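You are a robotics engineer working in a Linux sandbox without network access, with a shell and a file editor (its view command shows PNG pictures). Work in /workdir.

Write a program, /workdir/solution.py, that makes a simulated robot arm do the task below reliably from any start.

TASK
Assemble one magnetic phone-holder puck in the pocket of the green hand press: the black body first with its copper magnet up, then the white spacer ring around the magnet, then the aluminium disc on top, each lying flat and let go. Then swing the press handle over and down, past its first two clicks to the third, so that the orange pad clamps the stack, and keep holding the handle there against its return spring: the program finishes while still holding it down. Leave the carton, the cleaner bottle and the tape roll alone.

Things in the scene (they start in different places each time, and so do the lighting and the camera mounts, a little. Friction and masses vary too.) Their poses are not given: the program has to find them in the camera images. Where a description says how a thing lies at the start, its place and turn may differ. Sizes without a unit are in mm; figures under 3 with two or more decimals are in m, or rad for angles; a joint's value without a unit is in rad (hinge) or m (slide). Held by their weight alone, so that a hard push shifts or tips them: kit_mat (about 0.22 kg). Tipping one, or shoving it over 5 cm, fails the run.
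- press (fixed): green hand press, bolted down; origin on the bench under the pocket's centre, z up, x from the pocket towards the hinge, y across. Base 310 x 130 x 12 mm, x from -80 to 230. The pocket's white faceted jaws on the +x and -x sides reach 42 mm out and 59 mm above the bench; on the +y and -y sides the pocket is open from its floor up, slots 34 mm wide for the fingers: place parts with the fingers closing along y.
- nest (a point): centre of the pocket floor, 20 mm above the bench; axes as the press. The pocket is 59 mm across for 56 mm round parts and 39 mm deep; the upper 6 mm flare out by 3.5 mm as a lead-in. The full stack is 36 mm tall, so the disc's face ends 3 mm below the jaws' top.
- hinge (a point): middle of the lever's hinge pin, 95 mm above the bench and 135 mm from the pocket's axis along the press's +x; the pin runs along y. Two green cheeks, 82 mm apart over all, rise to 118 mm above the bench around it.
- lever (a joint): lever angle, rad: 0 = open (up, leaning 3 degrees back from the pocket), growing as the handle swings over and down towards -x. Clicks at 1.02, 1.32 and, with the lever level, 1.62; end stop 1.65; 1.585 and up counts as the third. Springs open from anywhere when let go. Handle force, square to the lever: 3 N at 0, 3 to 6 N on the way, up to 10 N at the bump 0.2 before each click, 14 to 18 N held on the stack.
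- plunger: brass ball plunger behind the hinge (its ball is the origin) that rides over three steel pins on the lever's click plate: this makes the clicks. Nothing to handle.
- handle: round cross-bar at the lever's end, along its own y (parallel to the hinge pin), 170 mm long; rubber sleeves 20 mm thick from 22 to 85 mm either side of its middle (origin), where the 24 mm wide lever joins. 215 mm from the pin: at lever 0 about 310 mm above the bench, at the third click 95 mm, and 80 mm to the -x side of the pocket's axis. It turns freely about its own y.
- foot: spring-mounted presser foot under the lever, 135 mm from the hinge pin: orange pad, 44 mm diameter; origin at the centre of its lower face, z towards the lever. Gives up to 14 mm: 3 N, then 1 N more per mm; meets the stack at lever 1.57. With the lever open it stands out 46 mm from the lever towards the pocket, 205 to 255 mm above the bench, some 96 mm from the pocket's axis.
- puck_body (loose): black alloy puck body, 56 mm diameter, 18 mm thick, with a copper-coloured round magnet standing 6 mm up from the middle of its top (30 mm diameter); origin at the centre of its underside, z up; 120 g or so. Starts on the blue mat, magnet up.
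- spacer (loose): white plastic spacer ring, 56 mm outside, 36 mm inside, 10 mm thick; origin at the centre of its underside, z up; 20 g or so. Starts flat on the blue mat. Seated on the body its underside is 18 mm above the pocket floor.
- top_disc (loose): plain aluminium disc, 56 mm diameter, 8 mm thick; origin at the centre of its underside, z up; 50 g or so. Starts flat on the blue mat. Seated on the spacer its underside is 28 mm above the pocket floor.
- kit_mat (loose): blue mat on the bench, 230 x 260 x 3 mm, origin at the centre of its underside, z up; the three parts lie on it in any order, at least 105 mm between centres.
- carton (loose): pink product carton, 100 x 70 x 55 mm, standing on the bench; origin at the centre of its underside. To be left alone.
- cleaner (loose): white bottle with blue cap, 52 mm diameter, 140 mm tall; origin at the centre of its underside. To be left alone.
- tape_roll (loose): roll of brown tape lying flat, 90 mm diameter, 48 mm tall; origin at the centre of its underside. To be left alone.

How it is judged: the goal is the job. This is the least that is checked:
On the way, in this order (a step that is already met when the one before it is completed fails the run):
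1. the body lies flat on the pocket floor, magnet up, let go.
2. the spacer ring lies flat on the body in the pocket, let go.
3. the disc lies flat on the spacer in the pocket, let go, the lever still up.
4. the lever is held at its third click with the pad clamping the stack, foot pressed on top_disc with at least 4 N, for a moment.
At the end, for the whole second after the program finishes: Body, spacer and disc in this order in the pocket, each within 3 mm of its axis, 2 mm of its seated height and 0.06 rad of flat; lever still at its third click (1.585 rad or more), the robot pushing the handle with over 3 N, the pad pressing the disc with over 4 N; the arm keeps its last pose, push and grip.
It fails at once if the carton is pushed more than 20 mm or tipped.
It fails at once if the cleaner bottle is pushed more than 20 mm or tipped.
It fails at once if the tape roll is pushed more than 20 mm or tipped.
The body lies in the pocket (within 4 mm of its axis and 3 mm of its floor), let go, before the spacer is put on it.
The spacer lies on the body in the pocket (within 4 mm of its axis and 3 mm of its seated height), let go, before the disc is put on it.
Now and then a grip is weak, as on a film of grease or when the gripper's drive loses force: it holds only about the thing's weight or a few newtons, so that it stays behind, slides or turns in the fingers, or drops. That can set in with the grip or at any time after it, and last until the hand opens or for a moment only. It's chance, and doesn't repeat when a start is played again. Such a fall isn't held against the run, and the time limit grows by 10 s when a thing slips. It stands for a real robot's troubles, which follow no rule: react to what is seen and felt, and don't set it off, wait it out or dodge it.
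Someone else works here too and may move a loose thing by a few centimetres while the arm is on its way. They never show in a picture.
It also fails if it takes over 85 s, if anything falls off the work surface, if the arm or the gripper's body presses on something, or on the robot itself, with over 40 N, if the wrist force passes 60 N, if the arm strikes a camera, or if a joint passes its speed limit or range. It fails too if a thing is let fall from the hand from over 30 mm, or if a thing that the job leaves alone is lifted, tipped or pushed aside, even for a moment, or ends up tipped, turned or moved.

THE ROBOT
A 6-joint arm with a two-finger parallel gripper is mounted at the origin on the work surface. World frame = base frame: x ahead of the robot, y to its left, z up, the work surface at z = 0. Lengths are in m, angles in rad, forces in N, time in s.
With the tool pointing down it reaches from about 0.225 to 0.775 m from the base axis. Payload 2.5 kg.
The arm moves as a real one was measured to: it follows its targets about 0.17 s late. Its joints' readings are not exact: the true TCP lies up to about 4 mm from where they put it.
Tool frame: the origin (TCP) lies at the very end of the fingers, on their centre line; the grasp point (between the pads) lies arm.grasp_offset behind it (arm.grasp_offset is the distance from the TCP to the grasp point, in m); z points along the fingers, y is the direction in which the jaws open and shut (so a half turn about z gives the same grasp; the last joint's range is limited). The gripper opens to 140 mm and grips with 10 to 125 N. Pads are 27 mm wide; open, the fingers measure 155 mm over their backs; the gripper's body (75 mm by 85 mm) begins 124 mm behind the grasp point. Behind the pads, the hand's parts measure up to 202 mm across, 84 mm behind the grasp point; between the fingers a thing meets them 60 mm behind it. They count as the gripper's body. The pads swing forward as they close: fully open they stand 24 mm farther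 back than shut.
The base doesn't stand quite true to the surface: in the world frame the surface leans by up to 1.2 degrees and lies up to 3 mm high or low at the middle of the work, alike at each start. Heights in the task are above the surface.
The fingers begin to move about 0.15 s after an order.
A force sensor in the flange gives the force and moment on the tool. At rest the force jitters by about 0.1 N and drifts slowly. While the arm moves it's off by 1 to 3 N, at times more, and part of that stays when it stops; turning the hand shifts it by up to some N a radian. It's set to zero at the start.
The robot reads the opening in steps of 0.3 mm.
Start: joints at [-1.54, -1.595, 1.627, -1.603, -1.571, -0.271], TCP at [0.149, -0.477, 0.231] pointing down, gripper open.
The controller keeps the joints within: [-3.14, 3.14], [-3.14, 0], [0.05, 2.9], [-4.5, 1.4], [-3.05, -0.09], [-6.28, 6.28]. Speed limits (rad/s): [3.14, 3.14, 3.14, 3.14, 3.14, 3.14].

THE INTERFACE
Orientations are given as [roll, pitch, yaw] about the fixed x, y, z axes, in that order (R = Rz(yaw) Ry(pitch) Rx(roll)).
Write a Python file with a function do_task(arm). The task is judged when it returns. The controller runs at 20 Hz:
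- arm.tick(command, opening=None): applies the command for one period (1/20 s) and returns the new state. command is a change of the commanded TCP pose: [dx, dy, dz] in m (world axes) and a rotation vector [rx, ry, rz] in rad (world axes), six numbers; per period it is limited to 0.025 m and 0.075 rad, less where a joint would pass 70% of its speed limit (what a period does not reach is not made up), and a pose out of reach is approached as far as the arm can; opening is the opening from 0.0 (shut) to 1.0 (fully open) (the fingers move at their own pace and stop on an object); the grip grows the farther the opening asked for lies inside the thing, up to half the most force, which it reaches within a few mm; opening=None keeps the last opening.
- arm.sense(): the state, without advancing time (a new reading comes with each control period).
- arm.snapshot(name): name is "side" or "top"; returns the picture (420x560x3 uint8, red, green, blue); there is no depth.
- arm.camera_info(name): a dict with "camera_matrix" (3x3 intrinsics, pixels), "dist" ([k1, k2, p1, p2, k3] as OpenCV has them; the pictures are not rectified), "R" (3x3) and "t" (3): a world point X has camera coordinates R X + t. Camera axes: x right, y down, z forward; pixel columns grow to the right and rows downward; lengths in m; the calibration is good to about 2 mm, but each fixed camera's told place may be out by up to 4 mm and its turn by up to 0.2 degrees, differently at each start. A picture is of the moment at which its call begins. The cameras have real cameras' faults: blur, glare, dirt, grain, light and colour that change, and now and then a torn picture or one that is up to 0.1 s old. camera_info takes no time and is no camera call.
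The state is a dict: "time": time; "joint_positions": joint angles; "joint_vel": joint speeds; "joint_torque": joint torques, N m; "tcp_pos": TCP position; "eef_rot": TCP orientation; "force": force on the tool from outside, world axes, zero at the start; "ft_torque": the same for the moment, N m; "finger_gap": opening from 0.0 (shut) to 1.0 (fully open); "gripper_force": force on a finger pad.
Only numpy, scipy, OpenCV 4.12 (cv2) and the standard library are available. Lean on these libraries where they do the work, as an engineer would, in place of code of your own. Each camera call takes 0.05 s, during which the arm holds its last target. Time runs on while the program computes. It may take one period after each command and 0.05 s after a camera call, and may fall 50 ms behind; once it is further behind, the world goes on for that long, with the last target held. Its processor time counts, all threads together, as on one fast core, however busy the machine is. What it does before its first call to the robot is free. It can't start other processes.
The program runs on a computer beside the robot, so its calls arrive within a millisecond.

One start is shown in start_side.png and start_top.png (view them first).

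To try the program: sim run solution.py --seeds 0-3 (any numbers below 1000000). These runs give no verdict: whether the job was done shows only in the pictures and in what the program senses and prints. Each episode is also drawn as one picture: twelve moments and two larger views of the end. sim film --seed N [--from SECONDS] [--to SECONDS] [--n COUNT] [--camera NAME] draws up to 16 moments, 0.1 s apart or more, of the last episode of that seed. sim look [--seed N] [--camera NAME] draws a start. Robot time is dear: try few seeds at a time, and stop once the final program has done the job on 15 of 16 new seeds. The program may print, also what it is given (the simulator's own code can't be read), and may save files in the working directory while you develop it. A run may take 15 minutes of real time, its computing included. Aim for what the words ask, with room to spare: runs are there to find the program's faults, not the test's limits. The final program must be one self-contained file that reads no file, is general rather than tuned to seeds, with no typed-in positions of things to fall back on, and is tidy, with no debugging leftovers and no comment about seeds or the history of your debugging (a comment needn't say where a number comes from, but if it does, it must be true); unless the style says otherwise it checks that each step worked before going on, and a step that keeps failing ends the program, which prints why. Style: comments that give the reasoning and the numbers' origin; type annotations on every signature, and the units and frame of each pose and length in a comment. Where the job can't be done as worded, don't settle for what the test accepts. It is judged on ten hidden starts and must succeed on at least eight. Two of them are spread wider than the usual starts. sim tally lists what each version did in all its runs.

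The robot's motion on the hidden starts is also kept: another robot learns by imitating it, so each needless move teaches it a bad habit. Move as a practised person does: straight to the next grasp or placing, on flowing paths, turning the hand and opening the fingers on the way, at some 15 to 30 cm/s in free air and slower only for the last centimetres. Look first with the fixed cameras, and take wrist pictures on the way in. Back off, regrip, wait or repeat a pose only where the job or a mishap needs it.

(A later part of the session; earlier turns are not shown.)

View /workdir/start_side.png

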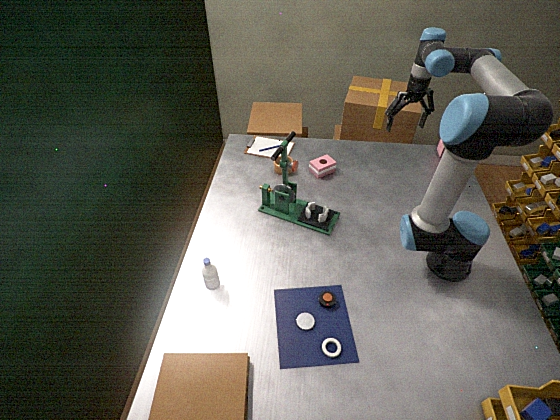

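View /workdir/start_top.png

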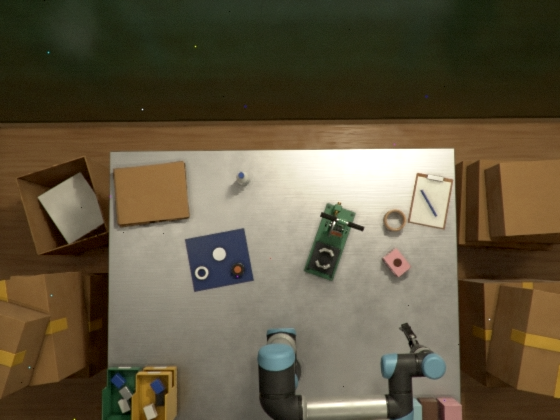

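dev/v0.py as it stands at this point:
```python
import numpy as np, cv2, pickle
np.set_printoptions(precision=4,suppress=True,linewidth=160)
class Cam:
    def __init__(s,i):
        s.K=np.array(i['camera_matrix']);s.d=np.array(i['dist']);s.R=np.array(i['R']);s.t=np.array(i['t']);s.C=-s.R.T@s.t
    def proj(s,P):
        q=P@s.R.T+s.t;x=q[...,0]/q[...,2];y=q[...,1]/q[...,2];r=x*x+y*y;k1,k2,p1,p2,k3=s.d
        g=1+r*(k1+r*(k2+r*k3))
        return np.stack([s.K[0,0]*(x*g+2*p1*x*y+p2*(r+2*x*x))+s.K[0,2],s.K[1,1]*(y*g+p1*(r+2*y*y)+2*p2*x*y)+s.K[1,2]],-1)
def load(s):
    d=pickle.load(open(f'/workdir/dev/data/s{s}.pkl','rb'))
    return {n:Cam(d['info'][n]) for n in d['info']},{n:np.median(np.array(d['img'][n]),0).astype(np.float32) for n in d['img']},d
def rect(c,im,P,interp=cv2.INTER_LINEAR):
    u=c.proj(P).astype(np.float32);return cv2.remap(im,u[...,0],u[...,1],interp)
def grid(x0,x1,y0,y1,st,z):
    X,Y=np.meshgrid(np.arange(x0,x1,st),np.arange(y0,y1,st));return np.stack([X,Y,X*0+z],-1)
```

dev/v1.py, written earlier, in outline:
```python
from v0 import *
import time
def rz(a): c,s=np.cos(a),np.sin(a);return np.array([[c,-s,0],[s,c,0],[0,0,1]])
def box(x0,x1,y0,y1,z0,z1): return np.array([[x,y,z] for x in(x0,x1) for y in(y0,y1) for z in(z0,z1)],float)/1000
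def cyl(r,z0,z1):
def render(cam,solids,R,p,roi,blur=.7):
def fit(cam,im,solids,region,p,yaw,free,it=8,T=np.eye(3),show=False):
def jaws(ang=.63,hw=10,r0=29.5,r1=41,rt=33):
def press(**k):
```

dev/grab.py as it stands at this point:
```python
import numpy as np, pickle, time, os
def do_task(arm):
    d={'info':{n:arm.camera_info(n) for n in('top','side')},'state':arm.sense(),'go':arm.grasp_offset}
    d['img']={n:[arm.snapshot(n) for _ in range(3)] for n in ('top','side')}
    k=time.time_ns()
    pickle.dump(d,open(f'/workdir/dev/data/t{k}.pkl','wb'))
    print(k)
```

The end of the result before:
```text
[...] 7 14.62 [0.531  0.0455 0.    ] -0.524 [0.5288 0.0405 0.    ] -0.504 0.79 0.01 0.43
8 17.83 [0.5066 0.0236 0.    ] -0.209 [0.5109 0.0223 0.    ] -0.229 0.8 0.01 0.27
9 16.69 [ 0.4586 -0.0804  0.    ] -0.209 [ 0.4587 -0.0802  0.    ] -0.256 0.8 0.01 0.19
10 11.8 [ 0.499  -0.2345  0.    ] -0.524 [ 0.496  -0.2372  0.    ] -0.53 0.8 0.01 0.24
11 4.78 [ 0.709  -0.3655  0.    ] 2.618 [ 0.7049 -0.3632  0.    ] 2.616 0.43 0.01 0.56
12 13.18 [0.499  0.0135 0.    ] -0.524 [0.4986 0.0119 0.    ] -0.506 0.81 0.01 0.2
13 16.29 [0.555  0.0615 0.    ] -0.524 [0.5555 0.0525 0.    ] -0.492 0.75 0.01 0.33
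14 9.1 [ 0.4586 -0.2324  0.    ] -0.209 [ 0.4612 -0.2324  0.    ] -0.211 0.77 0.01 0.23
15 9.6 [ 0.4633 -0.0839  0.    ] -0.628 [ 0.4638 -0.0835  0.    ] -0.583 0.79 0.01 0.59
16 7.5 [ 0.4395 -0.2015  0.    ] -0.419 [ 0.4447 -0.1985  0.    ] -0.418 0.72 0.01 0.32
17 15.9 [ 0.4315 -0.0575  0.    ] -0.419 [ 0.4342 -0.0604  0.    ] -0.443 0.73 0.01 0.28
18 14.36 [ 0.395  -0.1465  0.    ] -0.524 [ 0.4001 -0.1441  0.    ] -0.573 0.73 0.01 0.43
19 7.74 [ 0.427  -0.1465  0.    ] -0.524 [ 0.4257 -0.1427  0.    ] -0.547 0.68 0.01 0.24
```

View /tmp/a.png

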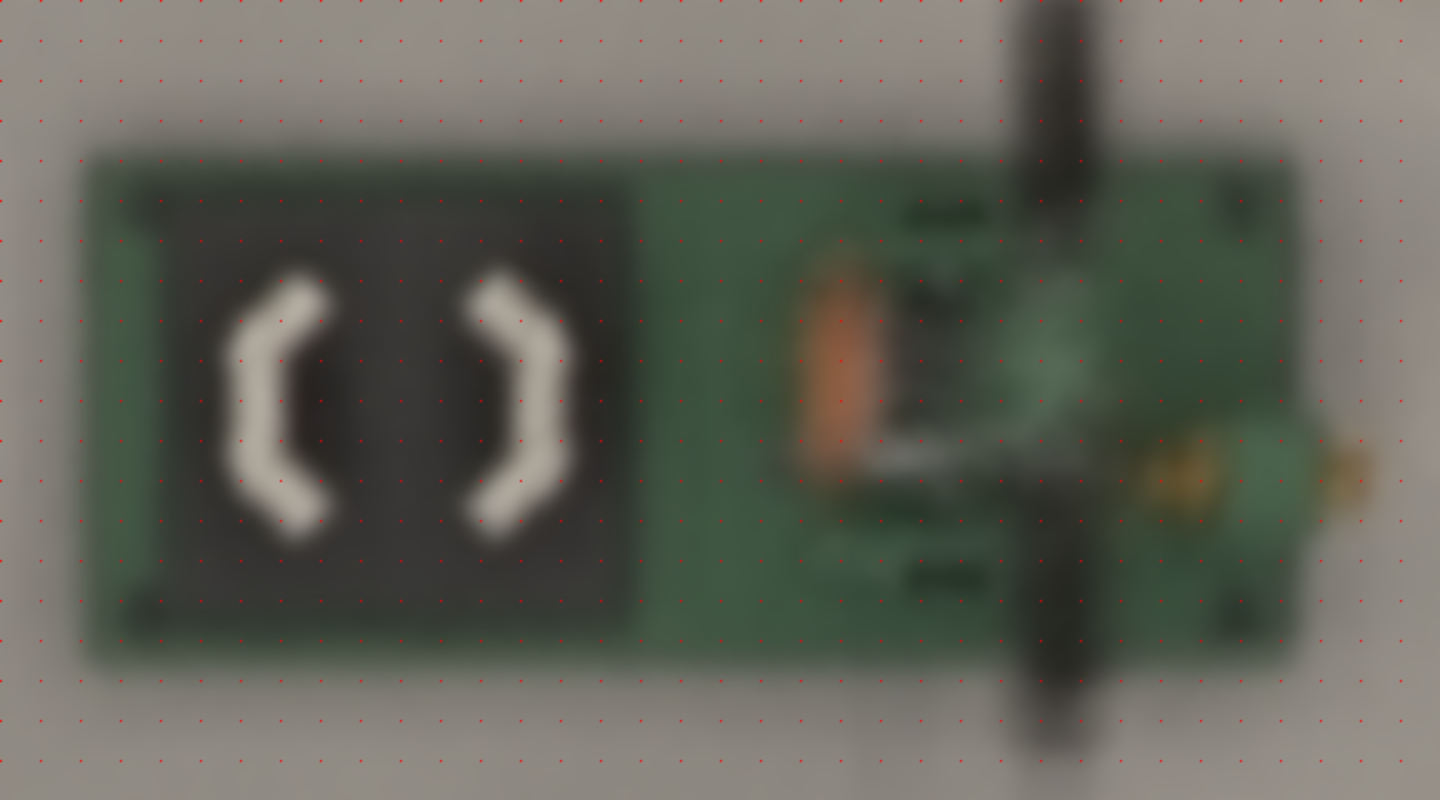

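```bash
cd /workdir; cat > dev/v2.py <<'E'
from v0 import *
from v1 import rz,box,cyl
import time
cv2.setNumThreads(1)
SS=5
def render(cam,solids,R,p,roi,blur=.7):
    x0,y0,w,h=roi
    lab=np.zeros((h*SS,w*SS),np.uint8)
    U=np.round(((cam.proj(np.vstack([v for _,v in solids])@R.T+p)-[x0-.5,y0-.5])*SS-.5)*16).astype(np.int32);i=0
    for l,v in solids:
        cv2.fillConvexPoly(lab,cv2.convexHull(U[i:i+len(v)]),l,8,4);i+=len(v)
    n=max(l for l,_ in solids)+1
    return np.stack([cv2.GaussianBlur(cv2.resize(cv2.compare(lab,l,cv2.CMP_EQ),(w,h),interpolation=cv2.INTER_AREA).astype(np.float32)/255,(0,0),blur) for l in range(n)],-1)
def fit(cam,im,solids,region,p,yaw,turn=False,it=10,T=np.eye(3),show=False,blur=.7):
    p=p.copy()
    for i in range(it):
        R=T@rz(yaw)
        u=cam.proj(region@R.T+p)
        x0,y0=np.floor(u.min(0)).astype(int)-2;x1,y1=np.ceil(u.max(0)).astype(int)+3
        roi=(x0,y0,x1-x0,y1-y0)
        m=np.zeros((y1-y0,x1-x0),np.uint8);cv2.fillConvexPoly(m,cv2.convexHull(np.round(u-[x0,y0]).astype(np.int32)),1);m=m>0
        Y=im[y0:y1,x0:x1][m]
        L=render(cam,solids,R,p,roi,blur);A=L[m];w=np.ones(len(Y))
        for k in range(2):
            col=np.linalg.solve((A.T*w)@A+1e-2*np.eye(A.shape[1]),(A.T*w)@Y+1e-2*Y.mean(0))
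            r=Y-A@col;e=np.linalg.norm(r,axis=1);w=1/(1+(e/(3*np.median(e)+.15*Y.std()))**2)
        M=L@col;gy,gx=np.gradient(M,axis=(0,1))
        D=cam.proj(p+.001*T.T[:2])-cam.proj(p)
        J=[-(gx[m]*a+gy[m]*b) for a,b in D]
        if turn:J.append(render(cam,solids,T@rz(yaw+.01),p,roi,blur)[m]@col-M[m])
        J=np.stack(J,-1);sw=np.sqrt(w)[:,None]
        d=np.linalg.lstsq((J*sw[...,None]).reshape(-1,J.shape[-1]),(r*sw).ravel(),rcond=None)[0]
        p+=T[:,:2]@d[:2]*.001
        if turn:yaw+=d[2]*.015
        if abs(d).max()<.1:break
    sc=1-(r**2).sum()/((Y-Y.mean(0))**2).sum()
    if show:
        a=im[y0:y1,x0:x1].copy();b=a.copy();b[m]=A@col
        return p,yaw,sc,np.hstack([a,b])
    return p,yaw,sc
def jaws(ang=.70,hw=9,hc=14,r0=29.5,r1=41.5,rt=33,each=True):
    s=[];k=0
    for a in sorted([b+c for b in(0,np.pi) for c in(-ang,0,ang)],key=np.sin):
        h=(hc,hc) if abs(np.sin(a))<.1 else (hw,hc) if np.sin(2*a)<0 else (hc,hw)
        s.append((4+k*each,np.vstack([box(r0,r1,-h[0],h[1],20,53),box(rt,r1,-h[0],h[1],59,59)])@rz(a).T));k+=1
        s.append((3,box(rt,r1,-h[0],h[1],59,59)@rz(a).T))
    return s
def press(**k):
    s=[(1,box(-80,230,-65,65,0,12)),(2,box(-60,60,-57,57,12,20))]+jaws(each=False)
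    s+=[(1,box(105,165,-41,41,12,118)),(1,box(125,155,-12,12,95,310))]
    for sg in(-1,1): s.append((5,cyl(10,22*sg,85*sg)[:,[0,2,1]]+[.146,0,.310]))
    return s
def pocket(**k): return [(l-2,v) for l,v in jaws(**k)]
def coarse_press(c,im):
    st=.006;P=grid(.1,1.,-.6,.6,st,.02);F=[]
    for n in c:
        r=rect(c[n],cv2.GaussianBlur(im[n],(0,0),.6),P)
        F.append(((r[...,1]-(r[...,0]+r[...,2])/2)/(r.sum(-1)+60)).astype(np.float32))
    gray=rect(c['top'],im['top'],P+[0,0,.035]).mean(-1)
    n=42;X,Y=np.meshgrid(*[np.arange(-n,n+1)*st]*2);best=(-1,);k=9
    for a in np.arange(-np.pi,np.pi,np.radians(9)):
        x=X*np.cos(a)+Y*np.sin(a);y=-X*np.sin(a)+Y*np.cos(a)
        t=cv2.GaussianBlur(((abs(x-.075)<.155)&(abs(y)<.065)&~((abs(x)<.06)&(abs(y)<.055))).astype(np.float32),(0,0),1)
        j=cv2.GaussianBlur(((abs(np.hypot(x,y)-.036)<.006)&(abs(x)>.017)).astype(np.float32),(0,0),.7)[n-k:n+k+1,n-k:n+k+1]
        S=sum(cv2.matchTemplate(f,t,cv2.TM_CCOEFF_NORMED) for f in F)+cv2.matchTemplate(gray[n-k:k-n,n-k:k-n],j,cv2.TM_CCOEFF_NORMED)
        _,v,_,l=cv2.minMaxLoc(S)
        if v>best[0]:best=(v,a,P[l[1]+n,l[0]+n]-[0,0,.02])
    return best
PARTS={'body':([(1,cyl(28,0,18)),(2,cyl(28,18,18)),(3,cyl(15,18,24)),(4,cyl(15,24,24))],24),
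 'spacer':([(1,cyl(28,0,10)),(2,cyl(28,10,10)),(3,cyl(18,10,10))],10),
 'disc':([(1,cyl(28,0,8)),(2,cyl(28,8,8))],8)}
def coarse_part(c,im,name):
    st=.003;P=grid(.2,.85,-.1,.6,st,.003+PARTS[name][1]/1000);n=12
    r=np.hypot(*np.meshgrid(*[np.arange(-n,n+1)*st]*2));S=0
    for k in c:
        R=rect(c[k],im[k],P)
        if name=='body': f=R[...,0]-R[...,2];t=(r<.015)+.3*(r<.028)
        else: f=R[...,0]+R[...,1];t=(r<.028)&(r>(.018 if name=='spacer' else -1))
        S=S+cv2.dilate(cv2.matchTemplate(f,cv2.GaussianBlur(t.astype(np.float32),(0,0),.8),cv2.TM_CCOEFF_NORMED),np.ones((3,3)))
    _,v,_,l=cv2.minMaxLoc(cv2.GaussianBlur(S,(0,0),.7))
    return v,np.r_[P[l[1]+n,l[0]+n][:2],.003]
if __name__=='__main__':
    out=[];res={};D=[]
    for s in range(20):
        c,im,d=load(s);t=time.time();v,a,p=coarse_press(c,im);t1=time.time();row=[]
        p1,a1,sc=fit(c['top'],im['top'],press(),box(-100,250,-95,95,0,0),p,a,True,12)
        p2,a2,sc2=fit(c['side'],im['side'],press(),box(-100,250,-85,85,0,0),p1,a1,True,12)
        t2=time.time();q={}
        for k in c:
            q[k]=fit(c[k],im[k],pocket(),cyl(50,20,59),p1,a1,show=True);row.append(q[k][3])
        print(s,round(v,2),p1,round(a1,3),round(a2-a1,3),np.round([sc,sc2,q['top'][2],q['side'][2]],2),'t',np.round([t1-t,t2-t1,time.time()-t2],2),'top-whole',1e3*(q['top'][0]-p1)[:2].round(4),'side-top',1e3*(q['side'][0]-q['top'][0])[:2].round(4));res[s]=(p1,a1,q)
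        D.append([s,0,*q['top'][0],*q['side'][0]])
        for j,nm in enumerate(PARTS):
            v,p=coarse_part(c,im,nm);q={}
            for k in c:
                q[k]=fit(c[k],im[k],PARTS[nm][0],cyl(38,0,PARTS[nm][1]),p,0,show=True);row.append(q[k][3])
            print('    ',nm,round(v,2),p,np.round([q['top'][2],q['side'][2]],2),1e3*(q['side'][0]-q['top'][0])[:2].round(4))
            D.append([s,j+1,*q['top'][0],*q['side'][0]])
        out.append(np.hstack([cv2.resize(np.pad(r,((0,45-r.shape[0]),(0,80-r.shape[1]),(0,0)))[:40],None,fx=3,fy=3,interpolation=0) for r in row]))
    pickle.dump(res,open('/tmp/press.pkl','wb'));np.save('/tmp/D.npy',D)
    cv2.imwrite('/tmp/a.png',np.vstack(out[8:])[...,::-1].clip(0,255).astype(np.uint8))
E
python3 dev/v2.py
```

View /tmp/a.png

```text
0 2.39 [ 0.4273 -0.0649  0.    ] -0.593 0.026 [0.81 0.78 0.93 0.7 ] t [0.05 0.09 0.01] top-whole [-0.8  2.2] side-top [-6.6 -3.7]
     body 1.91 [0.536 0.23  0.003] [0.91 0.84] [-5.9 -0.3]
     spacer 1.77 [0.419 0.38  0.003] [0.96 0.84] [-6.3 -1.2]
     disc 1.93 [0.437 0.239 0.003] [0.98 0.91] [-5.3 -1.4]
1 2.49 [ 0.506  -0.0853  0.    ] -0.175 0.02 [0.75 0.68 0.9  0.72] t [0.05 0.06 0.02] top-whole [-2.1  2.5] side-top [ 6.  -8.7]
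     body 1.89 [0.491 0.215 0.003] [0.92 0.84] [ 7.2 -7.3]
     spacer 1.8 [0.626 0.209 0.003] [0.98 0.91] [ 6.4 -5.3]
     disc 1.9 [0.596 0.329 0.003] [0.98 0.93] [ 6.9 -6.3]
2 2.36 [ 0.4463 -0.2396  0.    ] -0.56 0.038 [0.77 0.77 0.94 0.76] t [0.05 0.09 0.01] top-whole [0.6 2.1] side-top [-1.2  3. ]
     body 1.91 [0.575 0.332 0.003] [0.93 0.89] [-1.6  5.1]
     spacer 1.83 [0.641 0.254 0.003] [0.98 0.86] [-1.7  6.5]
     disc 1.94 [0.53  0.215 0.003] [0.98 0.9 ] [-1.8  4.5]
3 2.52 [ 0.42   -0.1115  0.    ] -0.345 0.007 [0.75 0.6  0.92 0.73] t [0.05 0.09 0.01] top-whole [0.8 3.2] side-top [-2.2  0.5]
     body 1.92 [0.395 0.266 0.003] [0.9  0.84] [-1.6  4.4]
     spacer 1.85 [0.479 0.38  0.003] [0.97 0.86] [-0.7  5.9]
     disc 1.94 [0.389 0.359 0.003] [0.98 0.92] [-0.8  4.3]
4 2.46 [ 0.4579 -0.1137  0.    ] -0.551 0.033 [0.79 0.64 0.92 0.69] t [0.05 0.08 0.01] top-whole [-0.5 -0.1] side-top [-0.3 -1.4]
     body 1.93 [0.407 0.329 0.003] [0.95 0.86] [-2.9 -4.6]
     spacer 1.66 [0.362 0.248 0.003] [0.88 0.76] [-2.8 -5. ]
     disc 1.94 [0.5   0.293 0.003] [0.99 0.92] [-2.5 -3.2]
5 2.42 [ 0.4636 -0.1765  0.    ] -0.471 0.063 [0.76 0.58 0.95 0.48] t [0.05 0.08 0.01] top-whole [-0.3  1.6] side-top [ 1.2 -2.7]
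     body 1.81 [0.503 0.206 0.003] [0.92 0.88] [0.3 2.7]
     spacer 1.8 [0.557 0.275 0.003] [0.97 0.72] [0.1 1.8]
     disc 1.94 [0.551 0.122 0.003] [0.99 0.85] [1.1 3.6]
6 2.39 [ 0.4354 -0.1957  0.    ] -0.427 0.022 [0.77 0.7  0.91 0.52] t [0.05 0.07 0.01] top-whole [-1.  -0.6] side-top [-2.  -1.1]
     body 1.92 [0.458 0.26  0.003] [0.89 0.88] [2.  5.8]
     spacer 1.85 [0.563 0.278 0.003] [0.96 0.92] [1.5 6.7]
     disc 1.94 [0.503 0.137 0.003] [0.99 0.92] [1.4 6.5]
7 2.29 [0.5283 0.0397 0.    ] -0.506 0.021 [0.79 0.59 0.93 0.55] t [0.05 0.1  0.02] top-whole [1.9 2.1] side-top [-4.5  2.2]
     body 1.9 [0.506 0.305 0.003] [0.9  0.79] [-4.5  5.7]
     spacer 1.84 [0.491 0.437 0.003] [0.98 0.8 ] [-4.2  5. ]
     disc 1.92 [0.419 0.347 0.003] [0.99 0.9 ] [-3.9  4.2]
8 2.39 [0.5106 0.0224 0.    ] -0.23 0.05 [0.81 0.6  0.95 0.42] t [0.05 0.08 0.01] top-whole [-0.2 -0.8] side-top [-1.2  1.8]
     body 1.92 [0.47  0.284 0.003] [0.91 0.87] [-1.3  0.8]
     spacer 1.88 [0.455 0.407 0.003] [0.96 0.92] [-1.5  1.1]
     disc 1.94 [0.365 0.287 0.003] [0.99 0.9 ] [-1.4  0.2]
9 2.31 [ 0.4579 -0.0801  0.    ] -0.251 0.024 [0.8  0.73 0.94 0.56] t [0.05 0.06 0.02] top-whole [-0.3  2.7] side-top [-5.5  0.3]
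     body 1.89 [0.467 0.317 0.003] [0.92 0.9 ] [-4.9  4.1]
     spacer 1.82 [0.38  0.308 0.003] [0.96 0.93] [-5.   3.4]
     disc 1.94 [0.434 0.173 0.003] [0.98 0.93] [-3.8  3.9]
10 2.36 [ 0.4954 -0.2371  0.    ] -0.527 0.033 [0.8  0.75 0.92 0.8 ] t [0.05 0.07 0.01] top-whole [-0.5  2.2] side-top [-2.1  1.7]
     body 1.9 [0.575 0.254 0.003] [0.91 0.87] [-2.8  4.3]
     spacer 1.88 [0.533 0.386 0.003] [0.98 0.88] [-3.2  3.7]
     disc 1.95 [0.482 0.299 0.003] [0.98 0.92] [-2.   2.9]
11 2.18 [ 0.4552 -0.2124  0.    ] -0.561 0.023 [0.59 0.66 0.87 0.7 ] t [0.05 0.07 0.01] top-whole [-0.4  2.6] side-top [8.9 0.4]
     body 1.9 [0.494 0.23  0.003] [0.9  0.86] [9.6 2.3]
     spacer 1.72 [0.416 0.284 0.003] [0.92 0.83] [9.1 1.4]
     disc 1.91 [0.398 0.2   0.003] [0.93 0.92] [7.6 1.1]
12 2.12 [0.4985 0.0117 0.    ] -0.504 -0.0 [0.81 0.69 0.94 0.17] t [0.05 0.08 0.01] top-whole [-0.6 -2.5] side-top [-0.4 -1. ]
     body 1.94 [0.578 0.239 0.003] [0.94 0.91] [-0.6 -1.7]
     spacer 1.88 [0.587 0.344 0.003] [0.98 0.93] [-0.8 -1.5]
     disc 1.95 [0.656 0.29  0.003] [0.99 0.93] [-0.8 -1.4]
13 2.15 [0.5553 0.0523 0.    ] -0.485 0.021 [0.76 0.75 0.87 0.5 ] t [0.05 0.09 0.02] top-whole [-0.   4.8] side-top [-13.5 -15.2]
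     body 1.84 [0.539 0.383 0.003] [0.95 0.93] [-13.1  -6.8]
     spacer 1.52 [0.629 0.275 0.003] [0.97 0.92] [-13.2  -4.6]
     disc 1.72 [0.515 0.254 0.003] [0.98 0.92] [-13.2  -7.2]
14 2.26 [ 0.4612 -0.232   0.    ] -0.211 -0.01 [0.77 0.68 0.88 0.56] t [0.05 0.06 0.02] top-whole [ 2.6 -1.8] side-top [ 2.7 -1.7]
     body 1.91 [0.494 0.143 0.003] [0.93 0.85] [ 4.1 -0.6]
     spacer 1.86 [0.605 0.188 0.003] [0.97 0.91] [3.8 0.4]
     disc 1.93 [0.491 0.242 0.003] [0.98 0.91] [ 5.1 -0.8]
15 1.98 [ 0.4641 -0.0831  0.    ] -0.576 -0.025 [0.79 0.72 0.92 0.34] t [0.05 0.15 0.01] top-whole [ 1.3 -3. ] side-top [-2.3  2.9]
     body 1.91 [0.443 0.185 0.003] [0.93 0.82] [-0.6  0.3]
     spacer 1.8 [0.569 0.218 0.003] [0.96 0.9 ] [-0.3  1.4]
     disc 1.95 [0.494 0.281 0.003] [0.99 0.92] [0.1 0.5]
16 1.96 [ 0.4452 -0.1976  0.    ] -0.405 0.046 [0.72 0.56 0.92 0.52] t [0.05 0.08 0.01] top-whole [-1.1 -3.5] side-top [ 7.3 10.8]
     body 1.87 [0.557 0.047 0.003] [0.93 0.76] [6.9 5.2]
     spacer 1.53 [0.488 0.131 0.003] [0.98 0.71] [6.5 4.7]
     disc 1.88 [0.593 0.128 0.003] [0.98 0.9 ] [5.9 8. ]
17 2.39 [ 0.4335 -0.0604  0.    ] -0.436 0.057 [0.74 0.64 0.93 0.72] t [0.05 0.14 0.02] top-whole [-0.8  1.8] side-top [  5.7 -12.3]
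     body 1.9 [0.467 0.284 0.003] [0.93 0.88] [ 6.7 -7.4]
     spacer 1.77 [0.539 0.206 0.003] [0.98 0.85] [ 6.5 -5.5]
     disc 1.86 [0.395 0.35  0.003] [0.98 0.92] [ 7.4 -8.6]
18 2.37 [ 0.4004 -0.1433  0.    ] -0.569 0.038 [0.72 0.63 0.93 0.63] t [0.05 0.11 0.01] top-whole [-2.1 -0.4] side-top [-0.9  0.4]
     body 1.92 [0.44  0.278 0.003] [0.89 0.85] [-0.7  1. ]
     spacer 1.88 [0.497 0.359 0.003] [0.96 0.86] [-1.1  1.9]
     disc 1.95 [0.413 0.356 0.003] [0.98 0.91] [-0.8  1.4]
19 1.99 [ 0.4263 -0.1421  0.    ] -0.539 -0.023 [0.67 0.67 0.89 0.43] t [0.05 0.07 0.01] top-whole [-0.4 -3.7] side-top [-4.4  6.4]
     body 1.9 [0.59  0.227 0.003] [0.92 0.81] [-4.   2.2]
     spacer 1.81 [0.5   0.245 0.003] [0.98 0.89] [-3.5  1.3]
     disc 1.9 [0.665 0.281 0.003] [0.99 0.94] [-4.2  3. ]
```

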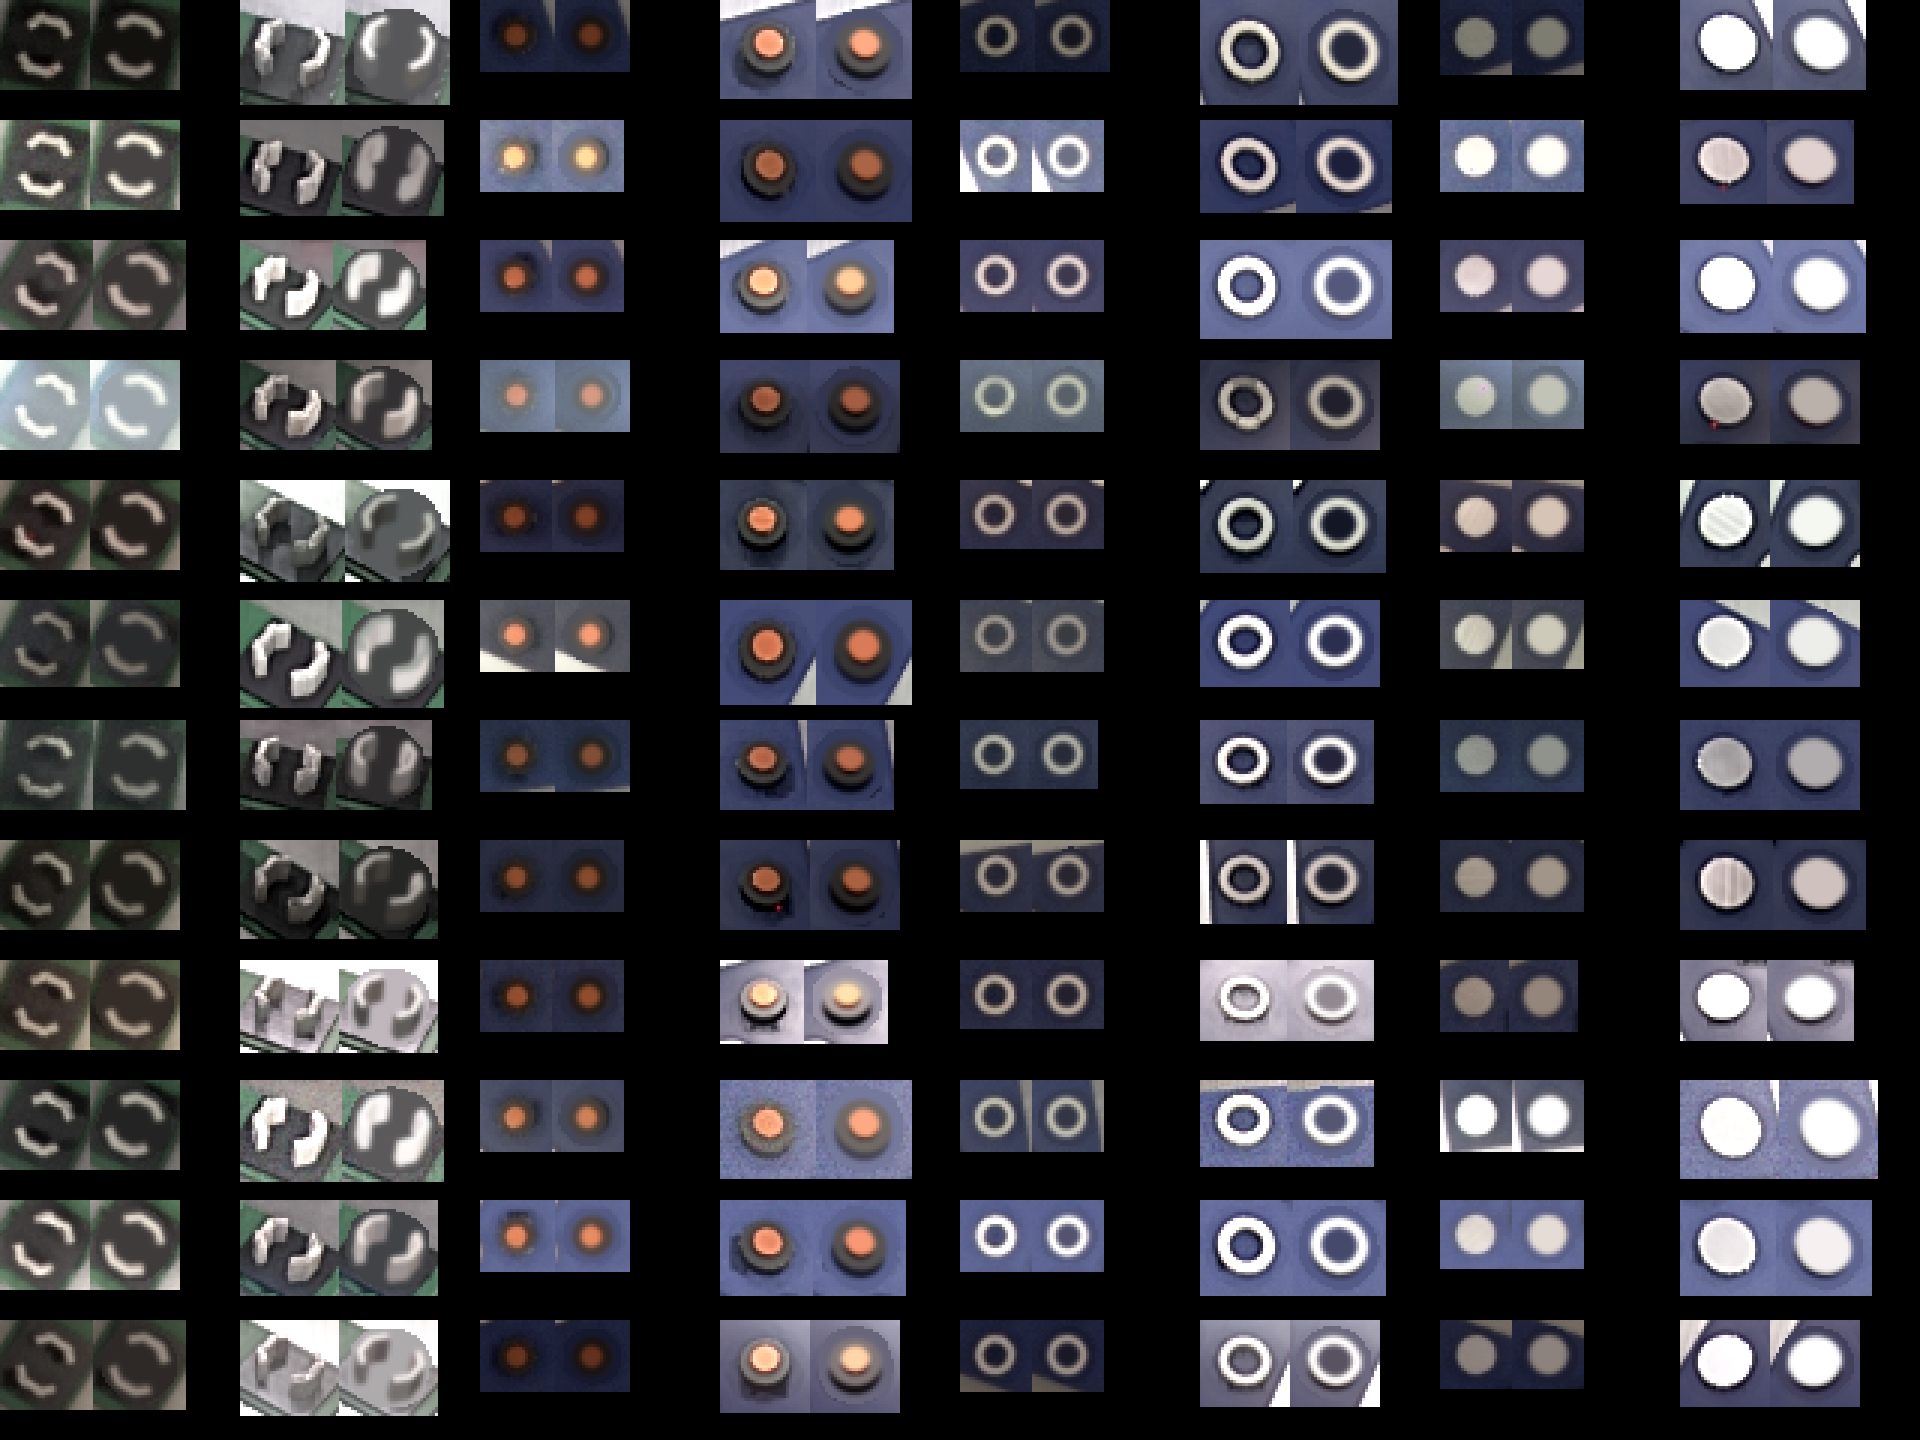

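```bash
cd /workdir; mkdir -p dev/logs; cat > dev/rec.py <<'E'
import pickle, time
class Rec:
    """Development wrapper: records every call to the arm."""
    def __init__(s,arm): s.a=arm;s.ticks=[];s.pics=[];s.grasp_offset=arm.grasp_offset;s.notes=[]
    def tick(s,c,opening=None):
        st=s.a.tick(c,opening);s.ticks.append((list(c),opening,st));return st
    def sense(s): return s.a.sense()
    def snapshot(s,n):
        st=s.a.sense();im=s.a.snapshot(n);s.pics.append((n,st,im));return im
    def camera_info(s,n): return s.a.camera_info(n)
    def note(s,*a): s.notes.append((s.a.sense()['time'],)+a)
    def save(s):
        k=time.time_ns();print('LOG',k)
        pickle.dump(dict(ticks=s.ticks,pics=s.pics,notes=s.notes,info={n:s.a.camera_info(n) for n in('top','side')}),open(f'/workdir/dev/logs/t{k}.pkl','wb'))
E
cat > dev/go.sh <<'E'
#!/bin/bash
# usage: go.sh program seeds tag
cd /workdir; sim run $1 --seeds $2 > /tmp/out.txt 2>&1
python3 - $3 <<'P'
import re,os,sys
t=open('/tmp/out.txt').read()
for b in re.split(r'(?m)^(?=seed \d+)',t):
    s=re.match(r'seed (\d+)',b);k=re.search(r'LOG (\d+)',b)
    if s and k: os.rename(f'/workdir/dev/logs/t{k[1]}.pkl',f'/workdir/dev/logs/{sys.argv[1]}{s[1]}.pkl')
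P
grep -v 'LOG ' /tmp/out.txt
E
chmod +x dev/go.sh
cat > dev/ex1.py <<'E'
import sys;sys.path.insert(0,'/workdir/dev')
from v2 import *
from rec import Rec
def do_task(arm):
    arm=Rec(arm)
    try: run(arm)
    finally: arm.save()
def run(arm):
    c={n:Cam(arm.camera_info(n)) for n in('top','side')}
    im={n:np.mean([arm.snapshot(n) for _ in range(2)],0).astype(np.float32) for n in c}
    v,a,p=coarse_press(c,im)
    p1,a1,sc=fit(c['top'],im['top'],press(),box(-100,250,-95,95,0,0),p,a,True,12)
    pk=fit(c['top'],im['top'],pocket(),cyl(50,20,59),p1,a1)[0]
    P={}
    for nm in PARTS:
        v,p=coarse_part(c,im,nm);P[nm]={k:fit(c[k],im[k],PARTS[nm][0],cyl(38,0,PARTS[nm][1]),p,0)[0] for k in c}
    off=.7*(P['body']['side']-P['body']['top']);arm.note('P',P,pk,a1)
    st=arm.sense();cmd=np.r_[st['tcp_pos'],st['eef_rot'][2]]
    def step(d,op=None):
        cmd[:]+=d;return arm.tick([*d[:3],0,0,d[3]],op)
    def go(p,yaw,v=.2,op=None):
        d=np.r_[p,yaw]-cmd;n=int(max(np.linalg.norm(d[:3])/v,abs(d[3])/.8)*1.5*20)+3
        s=(1-np.cos(np.linspace(0,np.pi,n+1)))/2
        for k in np.diff(s): step(d*k,op)
    def wait(n,op=None):
        for _ in range(n): st=step(np.zeros(4),op)
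        return st
    def pics(tag):
        wait(6);arm.note(tag);[arm.snapshot(n) for n in('side','side','top')]
    def touch(v,zmin,th=5):
        f0=wait(2)['force'];arm.note('touch')
        while cmd[2]>zmin:
            st=step(np.array([0,0,-v/20,0]))
            if np.linalg.norm(st['force']-f0)>th:break
        st=wait(8);print('touch',st['tcp_pos'],cmd,st['force']-f0,st['finger_gap']*140);return st
    b=P['body']['top']+off
    go([.33,-.05,.2],a1,.3,.62);pics('via')
    go(b+[0,0,.10],a1,.25);pics('h100')
    go(b+[0,0,.04],a1,.1);pics('h40')
    go(b+[0,0,.012],a1,.1);pics('h12')
    st=touch(.008,-.025);z=st['tcp_pos'][2]
    go([*b[:2],z+.006],a1,.05);pics('low')
    wait(16,.37);pics('closed');print(arm.sense())
    go(b+[0,0,.085],a1,.1);pics('lifted')
    q=pk+off
    go(q+[0,0,.088],a1,.2);pics('hover')
    go(q+[0,0,.07],a1,.1);pics('hover2')
    st=touch(.01,.0,6);pics('in')
    if st['tcp_pos'][2]<.03:
        wait(10,.5);go(q+[0,0,.1],a1,.1);pics('out')
E
dev/go.sh dev/ex1.py 2 ex
```

```text
seed 2: ran (25.43 s, 0.08 s of it while the program computed)
  peaks (forces smoothed over 0.04 s; joint_speed as a share of its limit): {'wrist_N': 14.78, 'joint_speed': 0.24}
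  printed:
    touch [ 0.5762  0.3317 -0.0026] [ 0.5757  0.3316 -0.0038 -0.559 ] [-3.522  -0.9137 14.6242] 86.716
    {'time': 13.9333, 'joint_positions': array([ 0.3195, -1.0639,  1.5618, -2.0691, -1.5708,  0.8785]), 'joint_vel': array([-0.0002,  0.0004,  0.0008, -0.0006,  0.0015, -0.0008]), 'joint_torque': array([ -0.6827, -42.1303, -20.5598,  -2.468 ,  -0.0713,   0.0047]), 'tcp_pos': array([0.5759, 0.3317, 0.0035]), 'eef_rot': array([-3.1412, -0.0002, -0.559 ]), 'force': array([0.613 , 1.6022, 0.9283]), 'ft_torque': array([ 0.0702, -0.0499, -0.0127]), 'gripper_force': 22.999742031097412, 'finger_gap': 0.3888714285714286}
    touch [ 0.4462 -0.2352  0.0547] [ 0.4457 -0.234   0.054  -0.559 ] [ 1.4672 -6.4983  6.0319] 53.464
seed 2 drawn, picture: /workdir/pics/film_21_2.png
1 run
```

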